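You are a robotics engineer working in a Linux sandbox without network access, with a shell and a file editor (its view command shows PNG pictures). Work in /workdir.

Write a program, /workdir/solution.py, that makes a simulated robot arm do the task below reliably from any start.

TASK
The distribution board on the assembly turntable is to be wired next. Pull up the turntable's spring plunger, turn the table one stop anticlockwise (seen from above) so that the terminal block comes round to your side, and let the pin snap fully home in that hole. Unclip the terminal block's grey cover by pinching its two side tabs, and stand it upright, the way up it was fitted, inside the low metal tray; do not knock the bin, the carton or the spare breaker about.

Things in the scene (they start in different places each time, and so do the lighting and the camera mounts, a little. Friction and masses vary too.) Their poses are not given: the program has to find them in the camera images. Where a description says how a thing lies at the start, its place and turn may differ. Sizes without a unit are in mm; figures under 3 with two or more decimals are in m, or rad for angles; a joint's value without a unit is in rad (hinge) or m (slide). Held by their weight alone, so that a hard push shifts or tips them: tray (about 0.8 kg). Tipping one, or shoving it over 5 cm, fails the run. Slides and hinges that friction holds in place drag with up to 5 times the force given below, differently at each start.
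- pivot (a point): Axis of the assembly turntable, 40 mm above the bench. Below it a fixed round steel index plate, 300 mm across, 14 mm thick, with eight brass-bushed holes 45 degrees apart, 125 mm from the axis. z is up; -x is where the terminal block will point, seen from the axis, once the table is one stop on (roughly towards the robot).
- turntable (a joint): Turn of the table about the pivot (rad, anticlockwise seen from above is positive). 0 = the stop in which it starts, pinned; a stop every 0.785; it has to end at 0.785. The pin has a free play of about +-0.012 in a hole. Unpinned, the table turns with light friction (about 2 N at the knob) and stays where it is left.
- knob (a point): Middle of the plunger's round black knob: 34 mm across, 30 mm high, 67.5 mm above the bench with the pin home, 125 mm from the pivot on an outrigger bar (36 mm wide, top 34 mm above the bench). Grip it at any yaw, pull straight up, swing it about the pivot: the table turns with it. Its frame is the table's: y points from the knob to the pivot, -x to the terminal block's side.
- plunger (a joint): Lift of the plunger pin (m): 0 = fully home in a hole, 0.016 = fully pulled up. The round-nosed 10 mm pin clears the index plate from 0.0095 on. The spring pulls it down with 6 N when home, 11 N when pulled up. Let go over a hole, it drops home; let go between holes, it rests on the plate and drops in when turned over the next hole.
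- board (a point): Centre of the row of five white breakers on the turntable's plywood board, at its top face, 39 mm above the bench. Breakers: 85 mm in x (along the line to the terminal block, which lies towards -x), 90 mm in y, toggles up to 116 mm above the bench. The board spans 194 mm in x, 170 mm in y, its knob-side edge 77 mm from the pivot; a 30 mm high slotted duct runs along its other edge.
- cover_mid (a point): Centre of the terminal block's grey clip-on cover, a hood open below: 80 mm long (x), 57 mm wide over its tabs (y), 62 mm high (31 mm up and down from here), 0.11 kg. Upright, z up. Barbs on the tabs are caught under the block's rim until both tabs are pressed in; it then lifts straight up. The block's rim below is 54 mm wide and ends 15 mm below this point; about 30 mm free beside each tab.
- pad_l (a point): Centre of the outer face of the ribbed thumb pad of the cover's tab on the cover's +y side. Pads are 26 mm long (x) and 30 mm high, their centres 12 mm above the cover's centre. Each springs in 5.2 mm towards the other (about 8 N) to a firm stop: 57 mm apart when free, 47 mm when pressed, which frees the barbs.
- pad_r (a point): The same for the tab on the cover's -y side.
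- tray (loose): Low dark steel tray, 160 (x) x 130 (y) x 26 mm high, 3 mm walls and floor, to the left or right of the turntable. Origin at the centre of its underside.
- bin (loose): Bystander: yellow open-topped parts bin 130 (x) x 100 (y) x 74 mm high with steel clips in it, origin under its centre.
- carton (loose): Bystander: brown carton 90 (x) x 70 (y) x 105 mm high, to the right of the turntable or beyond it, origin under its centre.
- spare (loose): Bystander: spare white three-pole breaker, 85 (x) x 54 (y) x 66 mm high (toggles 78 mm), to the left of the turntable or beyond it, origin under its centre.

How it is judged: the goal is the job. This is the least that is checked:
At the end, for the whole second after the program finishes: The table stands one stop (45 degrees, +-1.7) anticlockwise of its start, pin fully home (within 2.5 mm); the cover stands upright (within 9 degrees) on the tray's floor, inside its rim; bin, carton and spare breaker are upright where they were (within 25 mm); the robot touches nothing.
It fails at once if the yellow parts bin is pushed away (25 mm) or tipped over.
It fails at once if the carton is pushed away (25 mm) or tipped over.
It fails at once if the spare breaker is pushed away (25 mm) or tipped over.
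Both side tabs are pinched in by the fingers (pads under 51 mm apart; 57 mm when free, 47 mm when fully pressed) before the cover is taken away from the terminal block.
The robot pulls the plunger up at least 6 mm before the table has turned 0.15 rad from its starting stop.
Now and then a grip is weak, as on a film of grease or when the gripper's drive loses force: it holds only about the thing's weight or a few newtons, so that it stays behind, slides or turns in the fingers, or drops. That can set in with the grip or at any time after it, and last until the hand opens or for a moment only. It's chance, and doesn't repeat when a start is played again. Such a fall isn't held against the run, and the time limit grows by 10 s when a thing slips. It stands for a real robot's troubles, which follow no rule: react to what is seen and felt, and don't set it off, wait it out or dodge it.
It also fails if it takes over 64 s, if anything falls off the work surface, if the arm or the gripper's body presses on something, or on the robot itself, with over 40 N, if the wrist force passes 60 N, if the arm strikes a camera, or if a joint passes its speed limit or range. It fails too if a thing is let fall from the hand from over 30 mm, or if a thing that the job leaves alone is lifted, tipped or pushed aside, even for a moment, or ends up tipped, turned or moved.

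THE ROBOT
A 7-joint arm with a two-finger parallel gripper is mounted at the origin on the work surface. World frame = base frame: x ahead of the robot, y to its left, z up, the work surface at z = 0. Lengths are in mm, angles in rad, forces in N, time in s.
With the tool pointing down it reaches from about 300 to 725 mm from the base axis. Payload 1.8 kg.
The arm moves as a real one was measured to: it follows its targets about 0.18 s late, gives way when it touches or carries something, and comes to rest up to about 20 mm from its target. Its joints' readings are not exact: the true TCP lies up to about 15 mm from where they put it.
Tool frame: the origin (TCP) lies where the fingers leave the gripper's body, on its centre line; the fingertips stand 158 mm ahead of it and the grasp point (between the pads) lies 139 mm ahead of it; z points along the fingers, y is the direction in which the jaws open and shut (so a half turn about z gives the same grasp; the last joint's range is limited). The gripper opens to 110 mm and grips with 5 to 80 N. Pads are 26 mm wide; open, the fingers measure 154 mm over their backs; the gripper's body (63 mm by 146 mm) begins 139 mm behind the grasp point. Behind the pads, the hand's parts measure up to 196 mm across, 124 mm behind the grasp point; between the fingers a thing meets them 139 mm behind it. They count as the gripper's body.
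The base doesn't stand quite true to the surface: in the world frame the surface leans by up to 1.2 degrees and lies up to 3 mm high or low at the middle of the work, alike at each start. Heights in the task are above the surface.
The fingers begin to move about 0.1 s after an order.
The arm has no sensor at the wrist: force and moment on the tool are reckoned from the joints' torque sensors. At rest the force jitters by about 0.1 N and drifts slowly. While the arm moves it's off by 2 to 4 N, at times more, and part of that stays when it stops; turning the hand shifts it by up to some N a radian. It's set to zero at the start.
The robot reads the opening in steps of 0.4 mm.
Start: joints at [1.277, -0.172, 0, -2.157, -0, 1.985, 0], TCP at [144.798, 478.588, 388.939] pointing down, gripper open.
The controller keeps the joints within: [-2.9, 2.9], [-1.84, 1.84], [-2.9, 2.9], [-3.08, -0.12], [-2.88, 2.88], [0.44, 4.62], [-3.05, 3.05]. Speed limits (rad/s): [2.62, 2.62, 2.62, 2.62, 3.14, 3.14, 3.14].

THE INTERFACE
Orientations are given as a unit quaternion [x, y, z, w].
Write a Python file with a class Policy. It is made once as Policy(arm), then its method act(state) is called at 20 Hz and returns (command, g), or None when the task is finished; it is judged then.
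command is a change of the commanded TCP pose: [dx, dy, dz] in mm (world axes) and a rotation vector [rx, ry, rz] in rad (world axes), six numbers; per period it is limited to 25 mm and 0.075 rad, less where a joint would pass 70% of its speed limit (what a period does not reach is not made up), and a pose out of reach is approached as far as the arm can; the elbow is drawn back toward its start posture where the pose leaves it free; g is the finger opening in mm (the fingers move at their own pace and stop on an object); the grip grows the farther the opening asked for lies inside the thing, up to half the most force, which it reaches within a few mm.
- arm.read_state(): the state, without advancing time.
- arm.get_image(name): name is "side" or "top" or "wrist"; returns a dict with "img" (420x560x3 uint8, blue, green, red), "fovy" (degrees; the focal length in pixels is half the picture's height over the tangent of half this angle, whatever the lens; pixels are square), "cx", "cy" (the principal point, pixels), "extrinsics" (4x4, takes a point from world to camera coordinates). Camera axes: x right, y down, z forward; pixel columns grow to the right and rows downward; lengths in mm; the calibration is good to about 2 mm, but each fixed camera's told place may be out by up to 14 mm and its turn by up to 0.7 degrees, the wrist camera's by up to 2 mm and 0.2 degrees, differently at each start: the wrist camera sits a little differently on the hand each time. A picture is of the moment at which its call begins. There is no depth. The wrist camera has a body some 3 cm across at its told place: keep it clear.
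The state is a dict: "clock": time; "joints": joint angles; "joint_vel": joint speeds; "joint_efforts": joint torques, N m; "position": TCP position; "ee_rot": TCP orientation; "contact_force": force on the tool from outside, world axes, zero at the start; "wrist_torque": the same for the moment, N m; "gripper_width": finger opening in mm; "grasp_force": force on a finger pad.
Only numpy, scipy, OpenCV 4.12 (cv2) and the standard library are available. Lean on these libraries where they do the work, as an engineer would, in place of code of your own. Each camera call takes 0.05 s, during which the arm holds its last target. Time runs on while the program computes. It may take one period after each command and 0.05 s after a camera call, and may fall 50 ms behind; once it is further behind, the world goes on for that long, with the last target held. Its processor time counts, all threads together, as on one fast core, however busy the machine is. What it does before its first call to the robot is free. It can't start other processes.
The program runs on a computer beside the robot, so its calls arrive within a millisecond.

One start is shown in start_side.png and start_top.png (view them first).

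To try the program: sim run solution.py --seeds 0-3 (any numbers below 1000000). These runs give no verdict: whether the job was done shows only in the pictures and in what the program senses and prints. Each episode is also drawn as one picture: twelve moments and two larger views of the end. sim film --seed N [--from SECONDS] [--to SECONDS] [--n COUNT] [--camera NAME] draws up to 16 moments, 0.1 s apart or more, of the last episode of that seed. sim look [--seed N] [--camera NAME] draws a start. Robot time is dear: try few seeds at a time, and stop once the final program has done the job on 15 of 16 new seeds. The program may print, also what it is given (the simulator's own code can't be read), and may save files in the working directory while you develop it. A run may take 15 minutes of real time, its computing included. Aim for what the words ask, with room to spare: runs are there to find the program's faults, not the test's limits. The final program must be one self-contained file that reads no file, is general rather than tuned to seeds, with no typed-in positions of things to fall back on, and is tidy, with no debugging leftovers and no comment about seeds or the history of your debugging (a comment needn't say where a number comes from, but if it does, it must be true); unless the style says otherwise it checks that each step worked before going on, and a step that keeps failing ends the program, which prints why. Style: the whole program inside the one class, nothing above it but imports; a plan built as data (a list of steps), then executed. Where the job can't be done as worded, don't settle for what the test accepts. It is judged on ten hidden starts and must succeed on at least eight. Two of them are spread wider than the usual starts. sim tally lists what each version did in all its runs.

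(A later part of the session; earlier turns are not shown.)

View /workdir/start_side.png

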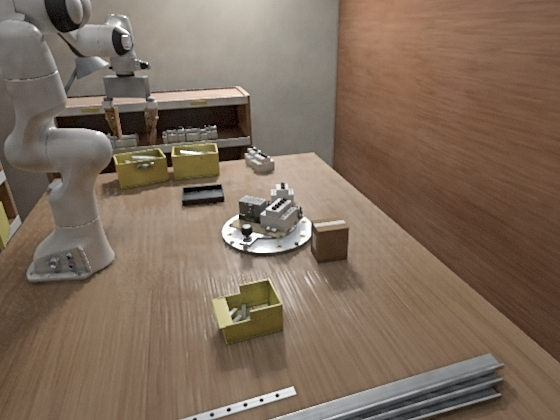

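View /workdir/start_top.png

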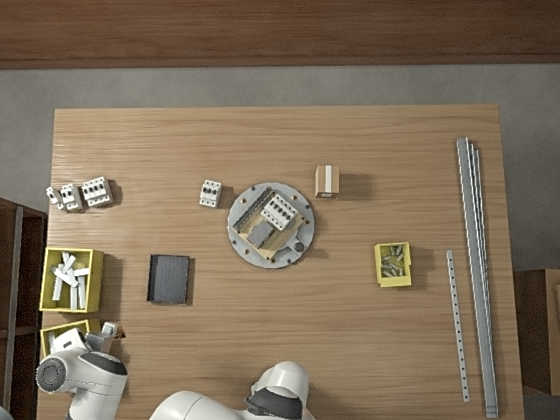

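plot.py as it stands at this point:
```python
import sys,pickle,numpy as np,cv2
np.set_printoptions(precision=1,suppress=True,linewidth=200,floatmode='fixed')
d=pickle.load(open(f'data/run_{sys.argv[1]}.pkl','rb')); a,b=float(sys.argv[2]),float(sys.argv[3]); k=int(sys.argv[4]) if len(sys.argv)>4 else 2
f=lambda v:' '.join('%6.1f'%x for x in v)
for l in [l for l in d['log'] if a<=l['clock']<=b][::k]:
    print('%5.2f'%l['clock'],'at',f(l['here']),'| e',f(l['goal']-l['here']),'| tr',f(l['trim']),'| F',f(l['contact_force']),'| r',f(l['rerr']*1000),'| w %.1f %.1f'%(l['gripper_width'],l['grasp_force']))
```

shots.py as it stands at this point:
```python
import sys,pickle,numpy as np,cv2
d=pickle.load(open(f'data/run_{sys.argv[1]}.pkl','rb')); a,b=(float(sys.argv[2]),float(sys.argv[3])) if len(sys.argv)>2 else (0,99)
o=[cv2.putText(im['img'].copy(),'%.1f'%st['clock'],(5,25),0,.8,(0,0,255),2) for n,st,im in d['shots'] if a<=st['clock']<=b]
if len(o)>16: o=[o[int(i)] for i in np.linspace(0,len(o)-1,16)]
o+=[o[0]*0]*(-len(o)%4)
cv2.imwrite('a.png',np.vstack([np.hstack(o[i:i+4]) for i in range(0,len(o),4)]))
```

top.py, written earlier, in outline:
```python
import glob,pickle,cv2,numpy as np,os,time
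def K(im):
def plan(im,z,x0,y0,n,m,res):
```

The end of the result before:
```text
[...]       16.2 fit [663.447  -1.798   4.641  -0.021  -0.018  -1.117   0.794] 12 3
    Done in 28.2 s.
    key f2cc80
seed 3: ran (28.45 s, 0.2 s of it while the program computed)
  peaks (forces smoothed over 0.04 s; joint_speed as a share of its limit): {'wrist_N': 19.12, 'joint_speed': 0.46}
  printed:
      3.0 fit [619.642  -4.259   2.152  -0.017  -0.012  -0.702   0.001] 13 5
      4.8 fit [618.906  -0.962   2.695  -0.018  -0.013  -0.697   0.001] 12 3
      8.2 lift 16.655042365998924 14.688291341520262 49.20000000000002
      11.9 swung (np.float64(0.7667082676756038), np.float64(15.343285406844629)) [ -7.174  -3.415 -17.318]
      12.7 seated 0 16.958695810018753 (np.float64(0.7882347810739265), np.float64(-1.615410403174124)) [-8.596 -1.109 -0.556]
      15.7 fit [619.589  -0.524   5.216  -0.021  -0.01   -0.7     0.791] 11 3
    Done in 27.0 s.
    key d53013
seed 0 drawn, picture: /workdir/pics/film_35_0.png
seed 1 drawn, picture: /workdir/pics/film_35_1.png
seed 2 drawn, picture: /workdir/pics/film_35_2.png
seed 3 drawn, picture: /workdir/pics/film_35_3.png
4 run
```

```bash
cd /workdir; python3 plot.py c6cebc 7.5 15.5 3; python3 plot.py c6cebc 19.5 30 3; python3 shots.py c6cebc 18 40
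```

View /workdir/a.png

```text
 7.52 at  446.3  -22.4   81.8 | e   -0.8    0.9   29.7 | tr    4.7    1.2    1.8 | F   -0.3    0.4  -10.7 | r    0.5    1.5   -0.6 | w 30.2 40.0
 7.67 at  446.1  -22.4   83.5 | e   -0.2    0.7   29.3 | tr    4.4    1.3    1.8 | F    4.6    0.0  -18.7 | r    0.6    0.0    3.8 | w 30.2 40.0
 7.82 at  446.2  -22.4   83.6 | e    2.2   -0.2   29.3 | tr    2.3    2.1    1.8 | F    4.7    0.0  -19.6 | r    0.7    0.4   24.6 | w 30.2 40.0
 7.97 at  446.2  -22.4   83.6 | e    6.6   -1.8   29.3 | tr    0.2    2.8    1.7 | F    5.8   -0.7  -20.4 | r    0.0    0.9   54.9 | w 30.2 40.0
 8.12 at  446.3  -22.6   83.6 | e   12.9   -3.6   29.4 | tr    0.4    2.8    1.7 | F    4.3    0.2  -18.0 | r   -2.9    1.4   90.9 | w 30.2 40.0
 8.27 at  446.5  -22.7   83.8 | e   20.6   -5.4   29.4 | tr    0.6    2.7    1.7 | F    0.9    1.8  -17.5 | r   -6.7   -0.5  122.6 | w 30.2 40.0
 8.42 at  446.9  -23.1   84.1 | e   29.4   -6.6   29.3 | tr    0.9    2.7    1.7 | F   -1.6    2.2  -16.7 | r   -8.4  -10.0  146.4 | w 30.2 40.0
 8.57 at  451.0  -24.8   84.3 | e   35.5   -5.8   29.2 | tr    1.2    2.7    1.8 | F   -1.7    1.3  -15.9 | r   -7.0  -14.4  161.2 | w 30.2 40.0
 8.72 at  459.5  -27.4   84.5 | e   37.5   -3.3   29.2 | tr    1.4    2.7    1.8 | F   -2.1    1.5  -15.7 | r   -4.7  -11.2  169.0 | w 30.2 40.0
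 8.87 at  469.3  -29.7   84.7 | e   38.0   -0.2   29.1 | tr    1.5    2.7    1.8 | F   -2.4    1.1  -13.8 | r   -2.0   -7.8  169.5 | w 30.2 40.0
 9.02 at  479.4  -31.3   84.9 | e   37.5    2.9   29.0 | tr    1.7    2.7    1.8 | F   -0.8   -0.5  -15.4 | r    0.7   -4.7  164.0 | w 30.2 40.0
 9.17 at  489.3  -32.0   85.1 | e   36.0    5.6   28.9 | tr    1.9    2.8    1.8 | F   -0.5   -0.8  -13.8 | r    2.7   -2.3  152.5 | w 30.2 40.0
 9.32 at  498.7  -32.1   85.3 | e   33.4    7.7   28.8 | tr    2.2    2.8    1.8 | F   -1.0    1.7  -13.5 | r    4.1   -0.6  136.1 | w 30.2 40.0
 9.47 at  507.1  -31.5   85.4 | e   30.1    8.9   28.7 | tr    2.6    3.0    1.8 | F    0.8   -0.9  -14.3 | r    4.9    0.2  114.5 | w 30.2 40.0
 9.62 at  513.9  -30.7   85.5 | e   26.4    9.3   28.7 | tr    3.2    3.2    1.8 | F   -0.2    1.0  -12.4 | r    5.1    0.2   88.8 | w 30.2 40.0
 9.77 at  518.9  -29.8   85.6 | e   22.4    8.9   28.6 | tr    4.5    3.8    1.8 | F   -1.7    0.3  -11.7 | r    4.9   -0.3   60.2 | w 30.2 40.0
 9.92 at  521.9  -29.2   85.6 | e   19.4    8.3   28.6 | tr    7.8    5.1    1.8 | F   -2.6   -0.1  -13.3 | r    4.3   -1.4   38.6 | w 30.2 40.0
10.07 at  523.5  -28.9   85.6 | e   17.8    7.9   28.5 | tr   13.9    7.7    1.9 | F   -2.2   -1.2  -13.4 | r    3.7   -3.0   28.7 | w 30.2 40.0
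10.22 at  525.6  -28.4   85.7 | e   15.7    7.4   28.5 | tr   20.5   10.5    1.9 | F   -1.8   -2.5  -13.3 | r    3.9   -5.7   18.4 | w 30.2 40.0
10.37 at  528.7  -27.6   85.7 | e   12.7    6.6   28.5 | tr   25.0   12.9    2.0 | F   -3.4   -2.7  -11.7 | r    4.3   -9.8    3.0 | w 30.2 40.0
10.52 at  531.5  -26.8   85.5 | e    9.9    5.9   28.7 | tr   25.0   14.7    2.0 | F   -4.0   -1.7  -10.6 | r    4.6  -13.8  -11.5 | w 30.2 40.0
10.67 at  532.3  -26.5   84.6 | e    9.0    5.6   29.6 | tr   25.0   16.4    2.0 | F   -4.0   -2.8  -11.6 | r    4.6  -15.2  -17.4 | w 30.2 40.0
10.82 at  532.3  -26.4   84.5 | e    9.0    5.5   29.6 | tr   25.0   18.0    2.1 | F   -3.9   -3.4  -11.4 | r    4.4  -15.3  -17.4 | w 30.2 40.0
10.97 at  532.3  -26.4   84.5 | e    9.0    5.5   29.7 | tr   25.0   19.6    2.1 | F   -3.8   -3.8  -11.4 | r    4.1  -15.3  -17.3 | w 30.2 40.0
11.12 at  532.3  -26.4   84.5 | e    9.0    5.4   29.7 | tr   25.0   21.2    2.1 | F   -3.6   -4.2  -11.5 | r    3.9  -15.3  -17.3 | w 30.2 40.0
11.27 at  532.3  -26.3   84.5 | e    9.0    5.4   29.7 | tr   25.0   22.8    2.2 | F   -3.6   -5.0  -11.6 | r    3.6  -15.3  -17.0 | w 30.2 40.0
11.42 at  532.3  -26.3   84.5 | e    9.1    5.3   25.5 | tr   25.0   24.4    2.2 | F   -3.4   -5.5  -11.4 | r    3.1  -15.3  -16.6 | w 30.2 40.0
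11.57 at  532.3  -26.2   84.5 | e    9.2    5.1   14.3 | tr   25.0   25.0    2.2 | F   -3.2   -6.3  -11.4 | r    2.9  -15.3  -14.6 | w 30.2 40.0
11.72 at  532.4  -26.3   81.8 | e    9.4    4.9    2.5 | tr   25.0   25.0    2.3 | F   -4.6   -6.8  -10.3 | r    2.7  -15.5  -11.6 | w 30.2 40.0
11.87 at  533.8  -25.8   78.6 | e    8.2    4.3   -7.1 | tr   25.0   25.0    2.3 | F   -8.8   -7.8    4.6 | r    1.0  -10.8   -8.0 | w 30.2 40.0
12.02 at  535.2  -25.3   78.4 | e    6.9    3.6  -13.7 | tr   25.0   25.0    2.3 | F   -8.8   -7.8    9.8 | r   -0.3   -5.1   -7.0 | w 30.2 40.0
12.17 at  536.7  -24.7   78.2 | e    5.4    3.0  -16.0 | tr   25.0   25.0    2.3 | F   -8.9   -7.3   12.2 | r   -1.5    1.1   -6.4 | w 30.2 40.0
12.32 at  536.8  -24.7   78.1 | e    5.3    3.0  -16.0 | tr   25.0   25.0    2.3 | F  -10.6   -7.2   15.3 | r   -1.7    1.6   -6.1 | w 30.2 40.0
12.47 at  536.8  -24.7   78.1 | e    5.3    3.0  -16.0 | tr   25.0   25.0    2.4 | F  -10.7   -7.3   15.8 | r   -1.8    1.6   -4.3 | w 30.2 40.0
12.62 at  536.8  -24.7   78.1 | e    7.2    3.8  -15.9 | tr   25.0   25.0    2.4 | F  -10.7   -7.0   15.7 | r   -2.2    1.9   15.0 | w 30.2 40.0
12.77 at  536.8  -24.6   78.1 | e    9.4    4.7  -15.9 | tr   25.0   25.0    2.4 | F  -11.1   -7.8   16.1 | r   -2.7    2.1   33.9 | w 30.2 40.0
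12.92 at  536.8  -24.5   78.1 | e    9.8    4.8  -15.9 | tr   25.0   25.0    2.4 | F  -11.0   -8.7   16.2 | r   -3.0    2.2   37.6 | w 30.2 40.0
13.07 at  536.8  -24.5   78.1 | e    8.3    4.1  -15.9 | tr   25.0   25.0    2.4 | F  -11.0   -8.9   16.3 | r   -2.9    2.0   24.7 | w 30.2 40.0
13.22 at  536.8  -24.5   78.1 | e    5.6    3.0  -15.9 | tr   25.0   25.0    2.5 | F  -11.1   -8.5   16.4 | r   -2.6    1.7    0.8 | w 30.2 40.0
13.37 at  536.8  -24.6   78.1 | e    2.7    1.8  -16.0 | tr   25.0   25.0    2.5 | F  -10.8   -7.6   16.4 | r   -2.2    1.4  -24.1 | w 30.2 40.0
13.52 at  536.7  -24.7   78.1 | e    0.9    1.2  -15.9 | tr   25.0   25.0    2.5 | F  -10.3   -6.3   16.6 | r   -2.0    1.1  -35.9 | w 30.2 40.0
13.67 at  536.7  -24.7   78.0 | e    1.0    1.3  -15.9 | tr   25.0   25.0    2.5 | F   -9.7   -6.5   16.2 | r   -2.2    1.4  -23.1 | w 30.2 40.0
13.82 at  536.7  -24.8   78.0 | e    2.9    2.1  -15.8 | tr   25.0   25.0    2.5 | F   -9.6   -6.3   15.3 | r   -2.6    1.7   -1.2 | w 30.2 40.0
13.97 at  536.7  -24.7   78.0 | e    5.8    3.2  -15.8 | tr   25.0   25.0    2.5 | F   -9.8   -6.8   15.3 | r   -3.0    2.0   23.9 | w 30.2 40.0
14.12 at  536.7  -24.6   78.0 | e    8.5    4.3  -15.8 | tr   25.0   25.0    2.5 | F   -9.7   -7.5   15.5 | r   -2.5    2.4   46.1 | w 30.2 40.0
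14.27 at  536.8  -24.5   78.0 | e    9.8    4.8  -15.8 | tr   25.0   25.0    2.5 | F   -8.3   -7.2   13.4 | r    0.8    2.7   51.7 | w 30.2 40.0
14.42 at  541.3  -22.6   75.9 | e    4.8    2.6  -13.7 | tr   25.0   25.0    2.5 | F   -2.1   -7.1   -2.9 | r    1.4   14.1   30.6 | w 30.2 40.0
14.57 at  545.4  -20.6   68.2 | e    0.1    0.4   -5.9 | tr   25.0   25.0    2.5 | F   -8.2   -9.3   15.1 | r    2.5   17.2   16.3 | w 30.2 40.0
14.72 at  550.5  -14.7   68.3 | e   -4.9   -5.5   -6.1 | tr   24.1   24.6    2.5 | F    3.4    2.4    1.2 | r   -5.8   28.3   16.9 | w 55.9 0.0
14.87 at  557.1   -0.8   66.1 | e  -11.9  -19.4    2.4 | tr   19.9   19.3    1.4 | F   -3.0    0.4    4.7 | r  -16.5   32.9    2.3 | w 69.6 4.3
15.02 at  556.9   -1.1   64.3 | e  -13.1  -19.1   32.4 | tr   15.5   11.8    1.1 | F   -0.5    3.6    1.1 | r  -16.2   29.7   -6.1 | w 69.9 1.1
15.17 at  556.8   -2.8   69.9 | e  -14.8  -17.5   62.0 | tr   11.0    4.7    0.9 | F    1.4    3.5   -2.5 | r  -15.8   18.6  -14.5 | w 69.9 0.2
15.32 at  557.8   -8.1   95.4 | e  -17.0  -12.3   58.2 | tr   11.0    4.7    0.9 | F    4.0    3.5   -2.7 | r  -15.4    7.2  -12.2 | w 69.9 0.0
15.47 at  558.5  -12.5  132.4 | e  -18.4   -7.2   22.8 | tr    6.9    2.5    0.7 | F    2.3    1.9   -0.0 | r  -15.7   12.3  -15.4 | w 69.9 0.0
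19.52 at  443.2   74.8   85.8 | e    3.1    0.2    0.4 | tr    6.0    0.5    2.9 | F   -2.8   -0.8   -0.2 | r   -1.3   -6.1    0.5 | w 80.1 0.0
19.67 at  445.1   75.0   86.9 | e    1.3    0.0   -0.7 | tr    6.7    0.5    2.8 | F   -4.2   -0.2   -0.3 | r    0.2   -1.8   -0.4 | w 80.1 0.0
19.82 at  446.1   75.1   87.4 | e    0.2   -0.1   -1.3 | tr    6.9    0.5    2.3 | F   -4.7   -1.1   -0.6 | r    0.6    0.8   -0.7 | w 80.1 0.0
19.97 at  446.4   75.0   87.5 | e   -0.1    0.0   -1.4 | tr    6.9    0.5    1.8 | F   -4.6   -1.3   -0.7 | r    0.6    1.6   -0.6 | w 80.1 0.0
20.12 at  446.5   74.9   87.5 | e   -0.2    0.1   -1.4 | tr    6.9    0.5    1.4 | F   -4.7   -1.4   -0.9 | r    0.4    1.8   -0.3 | w 80.1 0.0
20.32 at  446.5   74.9   87.5 | e   -0.1    0.1   -1.4 | tr    6.9    0.5    1.4 | F   -4.8   -1.4   -1.1 | r    0.2    1.7   -0.1 | w 71.1 0.0
20.47 at  447.0   75.2   87.8 | e   -0.6   -0.2   -1.6 | tr    6.9    0.5    1.4 | F   -3.9   -1.5   -0.9 | r    0.1    2.5   -0.5 | w 43.1 40.0
20.67 at  446.9   75.2   87.6 | e   -0.6   -0.1   -0.6 | tr    6.9    0.5    1.4 | F   -3.8   -2.1   -0.3 | r   -0.2    2.1   -0.2 | w 46.1 7.4
20.82 at  447.5   75.5   88.0 | e   -1.2   -0.4    2.9 | tr    6.9    0.5    1.4 | F   -4.7   -2.8   -0.5 | r   -0.6    3.1   -0.5 | w 42.3 40.0
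20.97 at  447.6   75.5   88.0 | e   -1.5   -0.3    9.8 | tr    6.9    0.5    1.4 | F   -4.4   -2.6   -1.9 | r   -0.8    3.3   -0.3 | w 42.3 40.0
21.12 at  448.1   75.6   88.4 | e   -2.1   -0.2   18.9 | tr    6.9    0.5    1.4 | F   -6.2   -3.2   -2.4 | r   -1.2    4.0   -0.2 | w 42.3 40.0
21.27 at  448.2   75.6   90.5 | e   -2.3    0.0   27.9 | tr    6.9    0.5    1.4 | F   -6.0   -1.4   -3.3 | r   -0.4   -0.4    0.1 | w 42.3 40.0
21.42 at  448.4   75.5   97.8 | e   -2.7    0.3   32.3 | tr    6.9    0.5    1.4 | F   -5.9   -0.6   -1.8 | r    1.6   -7.0    0.3 | w 42.3 40.0
21.57 at  448.6   75.3  109.1 | e   -3.1    0.7   32.3 | tr    6.9    0.5    1.4 | F   -4.2   -0.9   -1.7 | r    3.3   -8.7    0.5 | w 42.3 40.0
21.72 at  449.8   75.2  122.1 | e   -4.3    1.0   29.4 | tr    6.9    0.5    1.4 | F   -4.8    0.4   -2.3 | r    3.8   -2.8    1.1 | w 42.3 40.0
21.87 at  455.2   76.6  136.6 | e   -9.9   -0.3   22.8 | tr    6.9    0.5    1.4 | F   -4.2    0.6   -0.8 | r    1.7   15.4   -0.1 | w 42.3 40.0
22.02 at  456.1   76.9  147.6 | e  -10.8   -0.4   16.8 | tr    6.9    0.5    1.4 | F   -4.6   -0.5   -2.2 | r    2.0   18.6   -0.3 | w 42.3 40.0
22.17 at  455.5   76.4  154.6 | e  -10.3    0.0   11.5 | tr    6.9    0.5    1.4 | F   -3.8    0.3   -1.7 | r    3.0   14.6    0.7 | w 42.3 40.0
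22.37 at  455.4   75.8  158.7 | e  -31.0   -8.5    7.3 | tr    5.3    1.7    2.0 | F   -3.4    0.2   -0.5 | r    5.3    7.0  -82.6 | w 42.3 40.0
22.52 at  450.8   73.5  158.7 | e  -71.5  -25.9    7.0 | tr    4.9    2.9    3.7 | F   -2.2    0.8    0.4 | r    8.4   -6.7 -232.4 | w 42.3 40.0
22.67 at  426.9   63.3  158.1 | e  -80.0  -29.8    7.4 | tr    4.9    2.9    3.7 | F   -2.5    1.4   -1.6 | r   10.8  -26.7 -233.0 | w 42.3 40.0
22.92 at  367.9   35.6  164.0 | e  -23.5    0.1    1.4 | tr    4.9    2.9    3.7 | F   -6.7    1.4   -0.8 | r   15.8  -27.2  -43.2 | w 42.3 40.0
23.07 at  355.6   32.9  167.8 | e  -11.6   20.2   -2.9 | tr    4.6    3.5    3.3 | F   -7.7    2.4    0.6 | r   13.3   -7.1  -17.2 | w 42.3 40.0
23.22 at  352.3   40.0  168.0 | e   -9.0   43.8   -3.9 | tr    2.2    2.6    2.2 | F   -3.3   -1.1   -1.5 | r    7.2   -3.6   -6.1 | w 42.3 40.0
23.37 at  348.5   62.2  166.6 | e   -6.0   63.0   -3.6 | tr    1.2    2.6    1.9 | F   -5.4   -1.4   -0.9 | r    2.4   -6.6   -1.1 | w 42.3 40.0
23.52 at  340.9   97.6  163.7 | e    0.5   76.1   -2.0 | tr    1.2    2.6    1.9 | F   -5.2    0.0   -2.1 | r    4.0   -8.5    0.8 | w 42.3 40.0
23.67 at  336.5  141.3  162.8 | e    3.8   83.9   -2.5 | tr    1.2    2.6    1.9 | F   -5.6    0.3   -1.6 | r    8.9    0.2    0.5 | w 42.3 40.0
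23.82 at  335.0  189.3  163.6 | e    4.3   85.9   -4.5 | tr    1.2    2.6    1.9 | F   -4.3    0.1    0.4 | r   12.8   10.7   -0.4 | w 42.3 40.0
23.97 at  333.8  239.3  163.6 | e    4.5   80.1   -5.7 | tr    1.2    2.6    1.9 | F   -5.6    1.7   -1.1 | r   11.8   15.4   -0.1 | w 42.3 40.0
24.12 at  330.9  288.7  162.2 | e    6.6   65.4   -5.3 | tr    1.2    2.6    1.9 | F   -4.5    2.4   -0.3 | r    2.3    8.7    1.7 | w 42.3 40.0
24.27 at  330.0  329.3  160.2 | e    7.1   46.8   -3.9 | tr    1.2    2.6    1.9 | F   -6.7    1.7   -0.1 | r    0.1    3.7    1.4 | w 42.3 40.0
24.42 at  330.9  359.8  157.4 | e    6.0   23.9   -1.3 | tr    2.0    2.6    1.8 | F   -6.2    1.8   -0.8 | r   -3.2   -0.5    0.8 | w 42.3 40.0
24.62 at  332.8  381.1  153.4 | e    4.2    2.6   -2.5 | tr    4.0    2.8    2.5 | F   -5.1    1.7   -1.1 | r   -6.9   -7.5   -1.2 | w 42.3 40.0
24.77 at  335.3  382.7  151.1 | e    1.6    0.9  -14.6 | tr    5.0    3.5    3.3 | F   -5.4    1.7   -0.2 | r   -4.4   -9.6   -1.4 | w 42.3 40.0
24.92 at  337.7  380.4  146.3 | e   -0.7    3.2  -30.3 | tr    5.0    4.5    3.3 | F   -5.4    0.9   -0.1 | r    3.7   -8.4    0.6 | w 42.3 40.0
25.07 at  340.5  383.3  134.2 | e   -3.6    0.4  -40.2 | tr    3.9    5.1    3.3 | F   -5.3    1.2   -0.2 | r    2.9   -2.0    1.8 | w 42.3 40.0
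25.22 at  340.4  385.6  112.3 | e   -3.5   -1.9  -37.3 | tr    2.5    4.6    3.2 | F   -6.1    2.8    0.7 | r    1.2    0.1    1.7 | w 42.3 40.0
25.37 at  338.1  385.5   88.2 | e   -1.2   -1.8  -24.7 | tr    1.7    3.8    3.2 | F   -5.6    1.4   -3.6 | r    2.2   -3.6    1.0 | w 42.3 40.0
25.52 at  336.2  384.4   69.7 | e    0.7   -0.8   -8.5 | tr    1.8    3.4    3.2 | F   -5.5    1.4   -2.5 | r    3.8   -8.1    0.5 | w 42.3 40.0
25.67 at  335.7  383.8   60.8 | e    1.2   -0.2    0.3 | tr    2.2    3.3    3.2 | F   -4.7    1.2   -1.8 | r    4.5  -10.2    0.2 | w 42.3 40.0
25.82 at  336.6  384.3   60.0 | e    0.3   -0.7    1.1 | tr    2.5    3.1    3.4 | F   -5.0    1.9   -0.9 | r    3.0   -7.3    0.1 | w 42.3 40.0
26.02 at  337.7  385.5   60.1 | e   -0.8   -1.8   -1.4 | tr    2.3    2.6    3.8 | F   -4.7    1.2   -1.2 | r    0.8   -2.7   -0.4 | w 42.3 40.0
26.17 at  338.1  385.7   59.9 | e   -1.2   -2.0   -4.7 | tr    1.9    1.8    3.9 | F   -5.7    1.4   -1.4 | r    0.1   -0.5   -0.4 | w 42.3 40.0
26.32 at  338.1  384.8   58.2 | e   -1.1   -1.2   -6.6 | tr    1.5    1.2    3.8 | F   -4.1    1.3   -1.4 | r   -0.6    2.1   -0.1 | w 42.3 40.0
26.47 at  337.3  383.2   55.6 | e   -0.3    0.5   -7.7 | tr    1.2    1.2    3.6 | F   -5.5    0.5   -1.9 | r   -0.3    3.5    0.2 | w 42.3 40.0
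26.62 at  336.4  381.8   53.1 | e    0.5    1.9   -8.7 | tr    1.3    1.7    3.4 | F   -5.0    0.6   -1.2 | r    0.1    4.2    0.3 | w 42.3 40.0
26.77 at  336.1  381.5   50.1 | e    0.8    2.1   -9.3 | tr    1.6    2.6    3.1 | F   -5.4   -0.1   -0.2 | r    0.1    4.1    0.2 | w 42.3 40.0
26.92 at  336.1  381.9   46.2 | e    0.8    1.8   -9.1 | tr    1.9    3.3    2.8 | F   -5.4    0.6   -1.3 | r   -0.1    3.3    0.0 | w 42.3 40.0
27.07 at  336.8  382.6   45.7 | e    0.1    1.1  -12.2 | tr    2.1    3.8    2.4 | F   -6.4    0.1    2.7 | r   -1.7    5.7   -0.3 | w 42.3 40.0
27.22 at  337.2  383.0   45.6 | e   -0.3    0.7  -15.6 | tr    2.0    4.2    1.7 | F   -6.8   -1.2    5.2 | r   -2.1    7.6   -0.9 | w 42.3 40.0
27.42 at  337.6  383.4   45.5 | e   -0.7    0.3  -15.5 | tr    2.0    4.2    1.7 | F   -7.5   -0.6    7.0 | r   -2.6    9.8   -1.6 | w 42.3 40.0
27.57 at  337.4  382.9   41.3 | e   -0.4    0.8  -11.4 | tr    2.0    4.2    1.7 | F   -6.4    1.3    0.0 | r   -1.0    7.4   -1.1 | w 71.8 0.0
27.72 at  336.4  380.9   33.8 | e    0.5    2.8   -3.9 | tr    2.0    4.2    1.7 | F   -5.2    1.6    0.9 | r    4.2    0.8    0.8 | w 74.8 0.0
27.87 at  336.2  379.7   30.6 | e    0.8    4.0   -0.6 | tr    2.0    4.2    1.7 | F   -5.2    2.2    0.8 | r    7.2   -1.7    2.0 | w 74.8 0.0
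28.02 at  336.8  379.8   30.5 | e    0.2    3.8    5.5 | tr    2.0    4.2    1.7 | F   -5.3    2.1    1.1 | r    6.6    0.1    2.0 | w 74.8 0.0
28.17 at  337.6  380.4   31.0 | e   -0.6    3.3   22.4 | tr    2.0    4.2    1.7 | F   -4.9    1.3   -0.1 | r    5.7    2.0    1.9 | w 74.8 0.0
28.32 at  340.9  384.2   36.1 | e   -3.9   -0.6   42.7 | tr    2.0    4.2    1.7 | F   -5.0    1.0   -1.4 | r   -3.3    8.8    5.2 | w 74.8 0.0
28.47 at  343.8  387.3   52.4 | e   -6.9   -3.6   55.4 | tr    2.0    4.2    1.7 | F   -4.9    0.4   -0.4 | r   -8.5   12.7   13.6 | w 74.8 0.0
28.62 at  345.3  388.2   80.5 | e   -8.3   -4.5   54.4 | tr    2.0    4.2    1.7 | F   -5.4    1.2   -1.7 | r   -4.9   12.1   16.5 | w 74.8 0.0
28.77 at  346.4  388.7  113.1 | e   -9.5   -5.0   42.2 | tr    2.0    4.2    1.7 | F   -4.7    0.9   -0.1 | r   -5.1   15.7   17.2 | w 74.8 0.0
28.92 at  346.4  388.4  141.2 | e   -9.5   -4.7   24.2 | tr    2.0    4.2    1.7 | F   -5.5    2.0   -1.5 | r   -7.0   20.4   17.5 | w 74.8 0.0
29.07 at  345.7  387.6  159.1 | e   -8.8   -4.0    7.0 | tr    2.0    4.2    1.7 | F   -4.6    2.7    1.2 | r   -8.4   21.8   15.4 | w 74.8 0.0
29.22 at  345.1  386.9  164.9 | e   -8.2   -3.3    1.2 | tr    2.0    4.2    1.7 | F   -4.6    2.5   -0.8 | r   -7.6   16.9    9.8 | w 74.8 0.0
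29.37 at  344.2  385.0  164.7 | e   -7.2   -1.3    1.4 | tr    2.0    4.2    1.7 | F   -6.1    1.9   -0.1 | r   -4.5    9.7    4.7 | w 74.8 0.0
29.52 at  343.5  383.7  164.7 | e   -6.6   -0.0    1.4 | tr    2.0    4.2    1.7 | F   -5.5    1.9    0.6 | r   -1.8    4.4    1.5 | w 74.8 0.0
```

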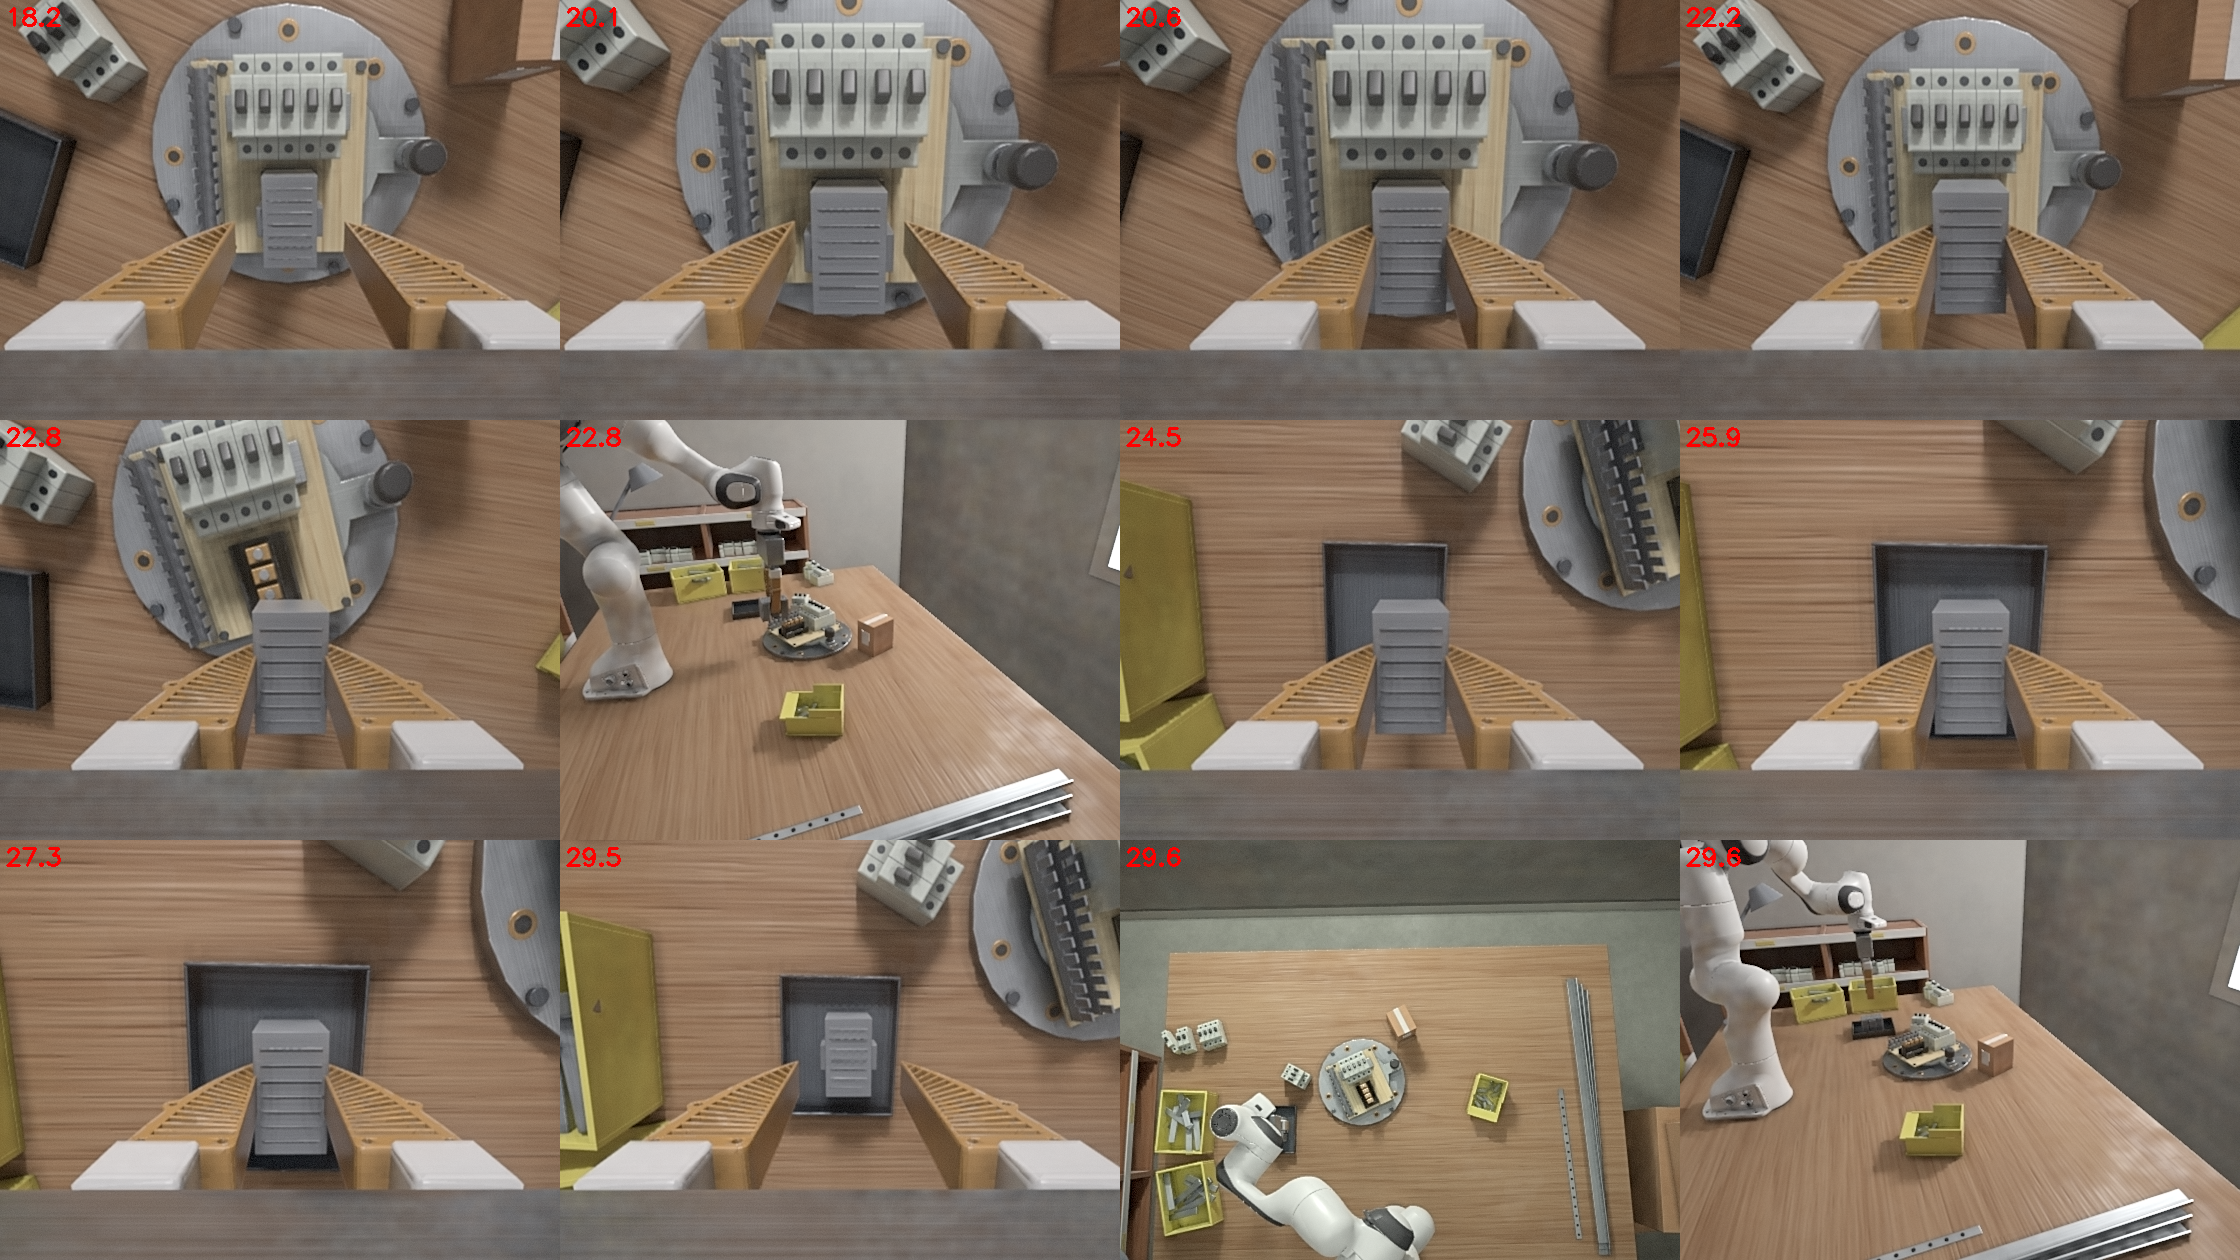

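```bash
cd /workdir; cat > off.py <<'E'
import pickle,numpy as np,cv2,solution
np.set_printoptions(precision=3,suppress=True,linewidth=150)
class A:
    def read_state(s): return dict(position=np.zeros(3),ee_rot=[1,0,0,0],clock=0)
def load(k):
    d=pickle.load(open(f'data/run_{k}.pkl','rb')); P=solution.Policy(A()); P.table=d['table']; P.tray=d['tray']; return d,P
E
python3 - <<'E'
from off import *
from top import K
o=[]
for k in ('c6cebc','d53013','f2cc80'):
    d,P=load(k); i=[i for i,s in enumerate(d['shots']) if s[0]=='side'][0]-1; im=d['shots'][i][2]
    t=P.track_turntable(im); org,rot=P.table_frame(t,t[6]); T=np.eye(4); T[:3,:3]=rot.as_matrix(); T[:3,3]=org; row=[]
    for z in (60,70,80,90):
        Am=np.array([[.25,0,-105],[0,-.25,40],[0,0,z],[0,0,1]])
        v=cv2.warpPerspective(im['img'],K(im)@(im['extrinsics']@T)[:3]@Am,(440,320),flags=cv2.INTER_CUBIC|cv2.WARP_INVERSE_MAP)
        cv2.rectangle(v,(52,160-92),(372,160+92),(0,0,255)); cv2.line(v,(212,0),(212,320),(0,255,0)); row.append(v)
    o.append(np.hstack(row))
cv2.imwrite('a.png',np.vstack(o))
for k in ('c6cebc','d53013','f2cc80','c62055'):
    d,P=load(k); print(k,P.tray,min(l['here'][2] for l in d['log'] if l['gripper_width']<47 and l['gripper_width']>40 and l['clock']>22)-P.tray[2],[ (round(l['clock'],2),round(l['grasp_force'],1)) for l in d['log'] if l['g']==0 and l['grasp_force']<35 and l['gripper_width']<58])
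E
```

View /workdir/a.png

```text
c6cebc [336.924 383.66   -3.876] 49.282397649006576 [(6.07, 0.0), (20.37, 3.0), (20.67, 7.4), (20.72, 6.9)]
d53013 [491.642 395.741  -6.358] 52.84509378786266 [(6.45, 0.0), (17.9, 3.2)]
f2cc80 [ 548.339 -331.319    7.866] 42.81620607812775 [(6.46, 0.0), (18.36, 2.5)]
c62055 [ 490.409 -333.371    5.382] 47.9497605026742 [(6.36, 0.0), (18.21, 2.7), (20.01, 13.1), (20.06, 11.2), (20.16, 10.9), (20.21, 10.9), (20.26, 10.9), (20.31, 10.9), (20.36, 10.9), (20.41, 10.9), (20.46, 10.9), (20.51, 10.9)]
```

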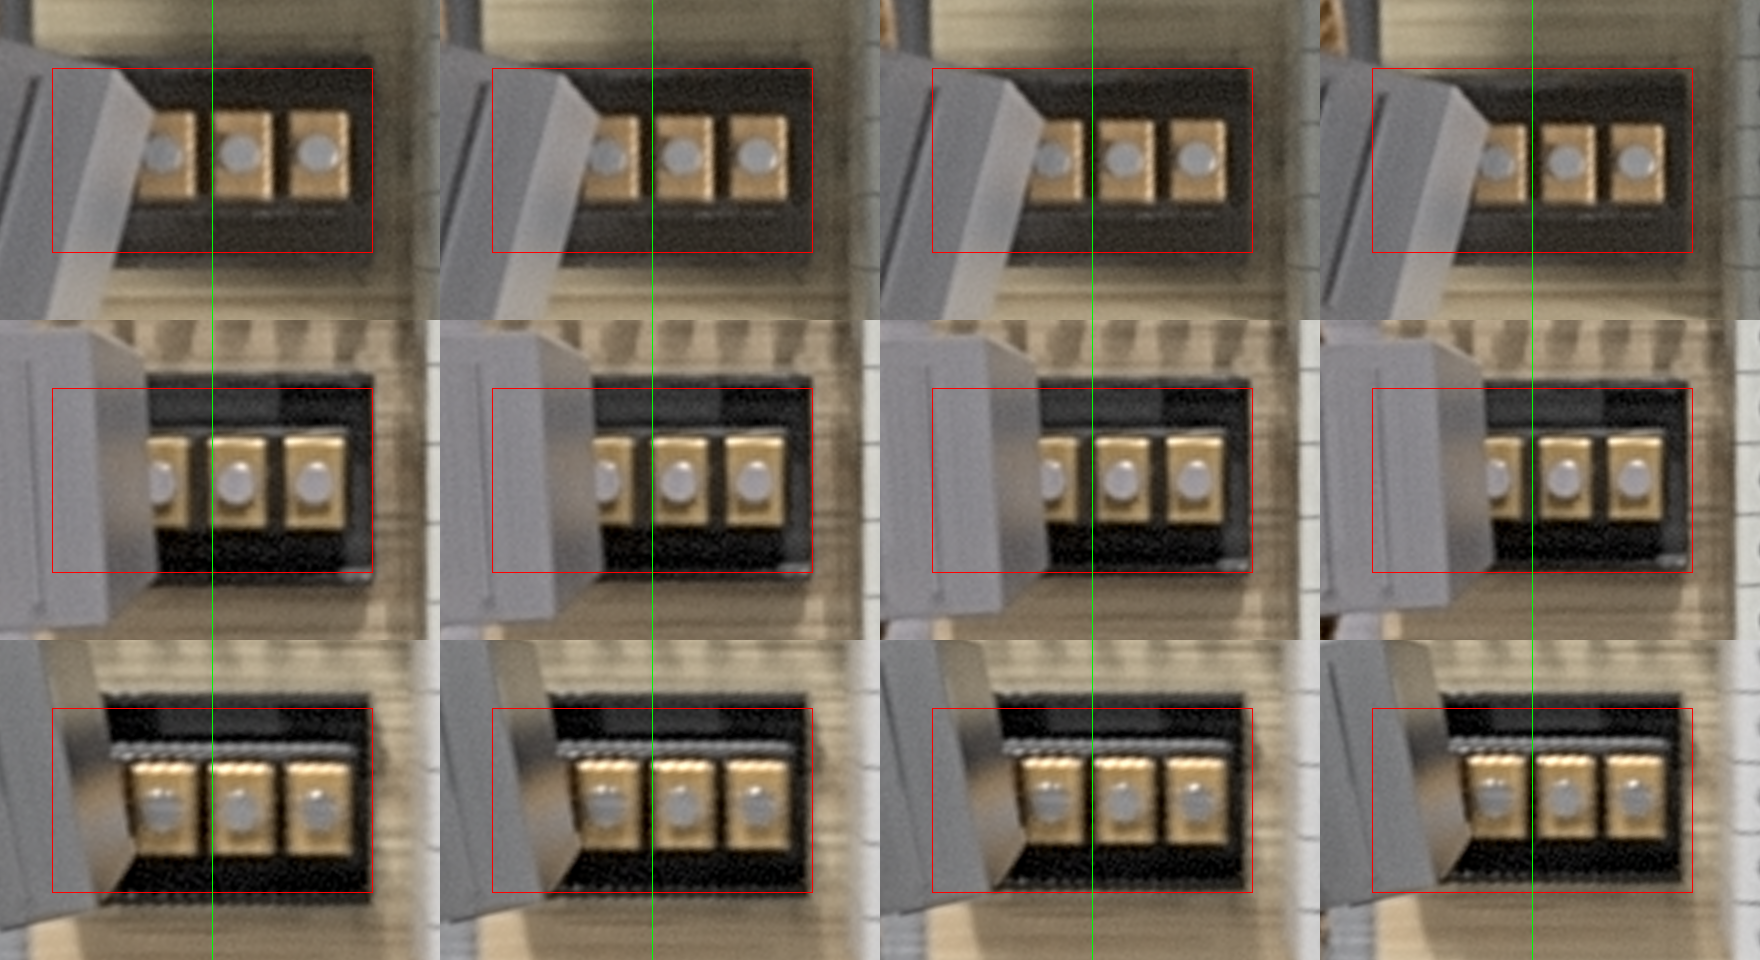

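```bash
cd /workdir; python3 plot.py c62055 19.7 21 1; python3 shots.py c62055 17 40
```

View /workdir/a.png

```text
19.71 at  597.2   10.4  139.1 | e   -9.7   -1.0   22.5 | tr    4.9    2.3    1.1 | F    5.6   -9.5   -0.6 | r   -3.4   12.7    1.6 | w 43.1 40.0
19.76 at  597.7   10.3  143.1 | e  -10.2   -1.0   20.5 | tr    4.9    2.3    1.1 | F    5.4   -9.5   -1.2 | r   -3.4   14.1    1.7 | w 43.1 40.0
19.81 at  597.8   10.3  146.6 | e  -10.3   -0.9   18.6 | tr    4.9    2.3    1.1 | F    5.2   -9.9   -1.5 | r   -3.3   14.4    1.8 | w 43.1 40.0
19.86 at  597.6   10.3  149.7 | e  -10.2   -0.9   16.9 | tr    4.9    2.3    1.1 | F    5.0   -9.5   -2.0 | r   -3.3   13.8    1.9 | w 43.1 40.0
19.91 at  597.4   10.3  152.4 | e  -10.0   -0.8   15.2 | tr    4.9    2.3    1.1 | F    5.8   -9.2   -1.0 | r   -3.2   12.6    2.0 | w 43.1 40.0
19.96 at  597.2   10.2  154.6 | e   -9.8   -0.8   13.5 | tr    4.9    2.3    1.1 | F    5.0   -9.0   -1.4 | r   -3.1   11.1    2.0 | w 42.3 41.8
20.01 at  597.1   10.2  156.5 | e   -9.6   -0.8   11.8 | tr    4.9    2.3    1.1 | F    5.3   -8.6   -1.1 | r   -3.0    9.5    2.0 | w 45.0 13.1
20.06 at  597.0   10.2  157.9 | e  -12.1    0.3   10.3 | tr    3.9    2.1    1.1 | F    5.6   -8.0   -1.1 | r   -3.0    8.0    8.6 | w 45.4 11.2
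20.16 at  597.0   10.2  159.8 | e  -19.3    3.2    8.3 | tr    3.6    1.6    1.2 | F    5.8   -8.2   -1.4 | r   -3.3    5.7   28.0 | w 45.4 10.9
20.21 at  596.9   10.2  160.3 | e  -30.6    7.6    7.5 | tr    3.6    1.1    1.9 | F    5.6   -8.3   -1.3 | r   -3.8    5.4   58.0 | w 45.4 10.9
20.26 at  596.7   10.4  160.4 | e  -44.5   13.1    7.1 | tr    3.4    0.5    2.8 | F    5.8   -8.9   -2.2 | r   -4.4    5.1   93.5 | w 45.4 10.9
20.31 at  595.8   11.1  160.4 | e  -59.4   18.7    6.8 | tr    3.2   -0.1    3.8 | F    6.5   -9.9   -1.6 | r   -5.1    3.6  127.5 | w 45.4 10.9
20.36 at  593.7   12.6  160.2 | e  -73.2   23.5    6.6 | tr    3.2   -0.1    3.8 | F    7.2  -11.7   -2.3 | r   -5.8    2.1  153.9 | w 45.4 10.9
20.41 at  588.8   15.2  159.7 | e  -82.5   26.6    6.8 | tr    3.2   -0.1    3.8 | F    8.3  -10.6   -2.4 | r   -6.2   -1.7  168.2 | w 45.4 10.9
20.46 at  580.7   19.1  159.1 | e  -85.6   27.2    7.1 | tr    3.2   -0.1    3.8 | F    8.3   -9.6   -2.7 | r   -6.2   -7.8  167.9 | w 45.4 10.9
20.51 at  569.5   24.3  158.8 | e  -81.7   24.9    7.3 | tr    3.2   -0.1    3.8 | F    8.3   -9.5   -2.6 | r   -5.6  -15.3  152.3 | w 45.4 10.9
20.56 at  556.0   30.5  158.9 | e  -70.7   19.7    7.1 | tr    3.2   -0.1    3.8 | F    7.5   -8.6   -2.1 | r   -4.5  -23.2  122.1 | w 42.0 40.0
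20.61 at  541.5   37.1  159.6 | e  -56.2   12.4    6.5 | tr    3.2   -0.1    3.8 | F    6.5   -7.8   -3.3 | r   -3.1  -30.1   86.9 | w 42.0 40.0
20.76 at  504.4   52.0  164.3 | e  -19.1   -4.9    1.7 | tr    3.2   -0.1    3.8 | F    2.8   -6.2   -0.3 | r    1.9  -38.3   19.4 | w 42.0 40.0
20.81 at  497.0   53.7  166.2 | e  -11.7  -10.4   -0.2 | tr    3.0   -0.9    3.8 | F    2.5   -6.5   -1.0 | r    3.0  -37.3   10.4 | w 42.0 40.0
20.86 at  492.1   53.8  167.8 | e   -6.7  -15.8   -1.8 | tr    2.9   -1.5    3.6 | F    4.2   -7.1   -1.4 | r    3.6  -35.9    5.1 | w 42.0 40.0
20.91 at  489.2   52.9  168.9 | e   -3.7  -21.7   -2.9 | tr    2.9   -1.9    3.2 | F    3.6   -6.8   -3.2 | r    3.8  -34.3    1.6 | w 42.0 40.0
20.96 at  488.1   51.2  169.4 | e   -2.5  -28.1   -3.4 | tr    3.0   -2.0    2.8 | F    5.2   -5.8   -1.7 | r    3.3  -31.4   -1.0 | w 42.0 40.0
```

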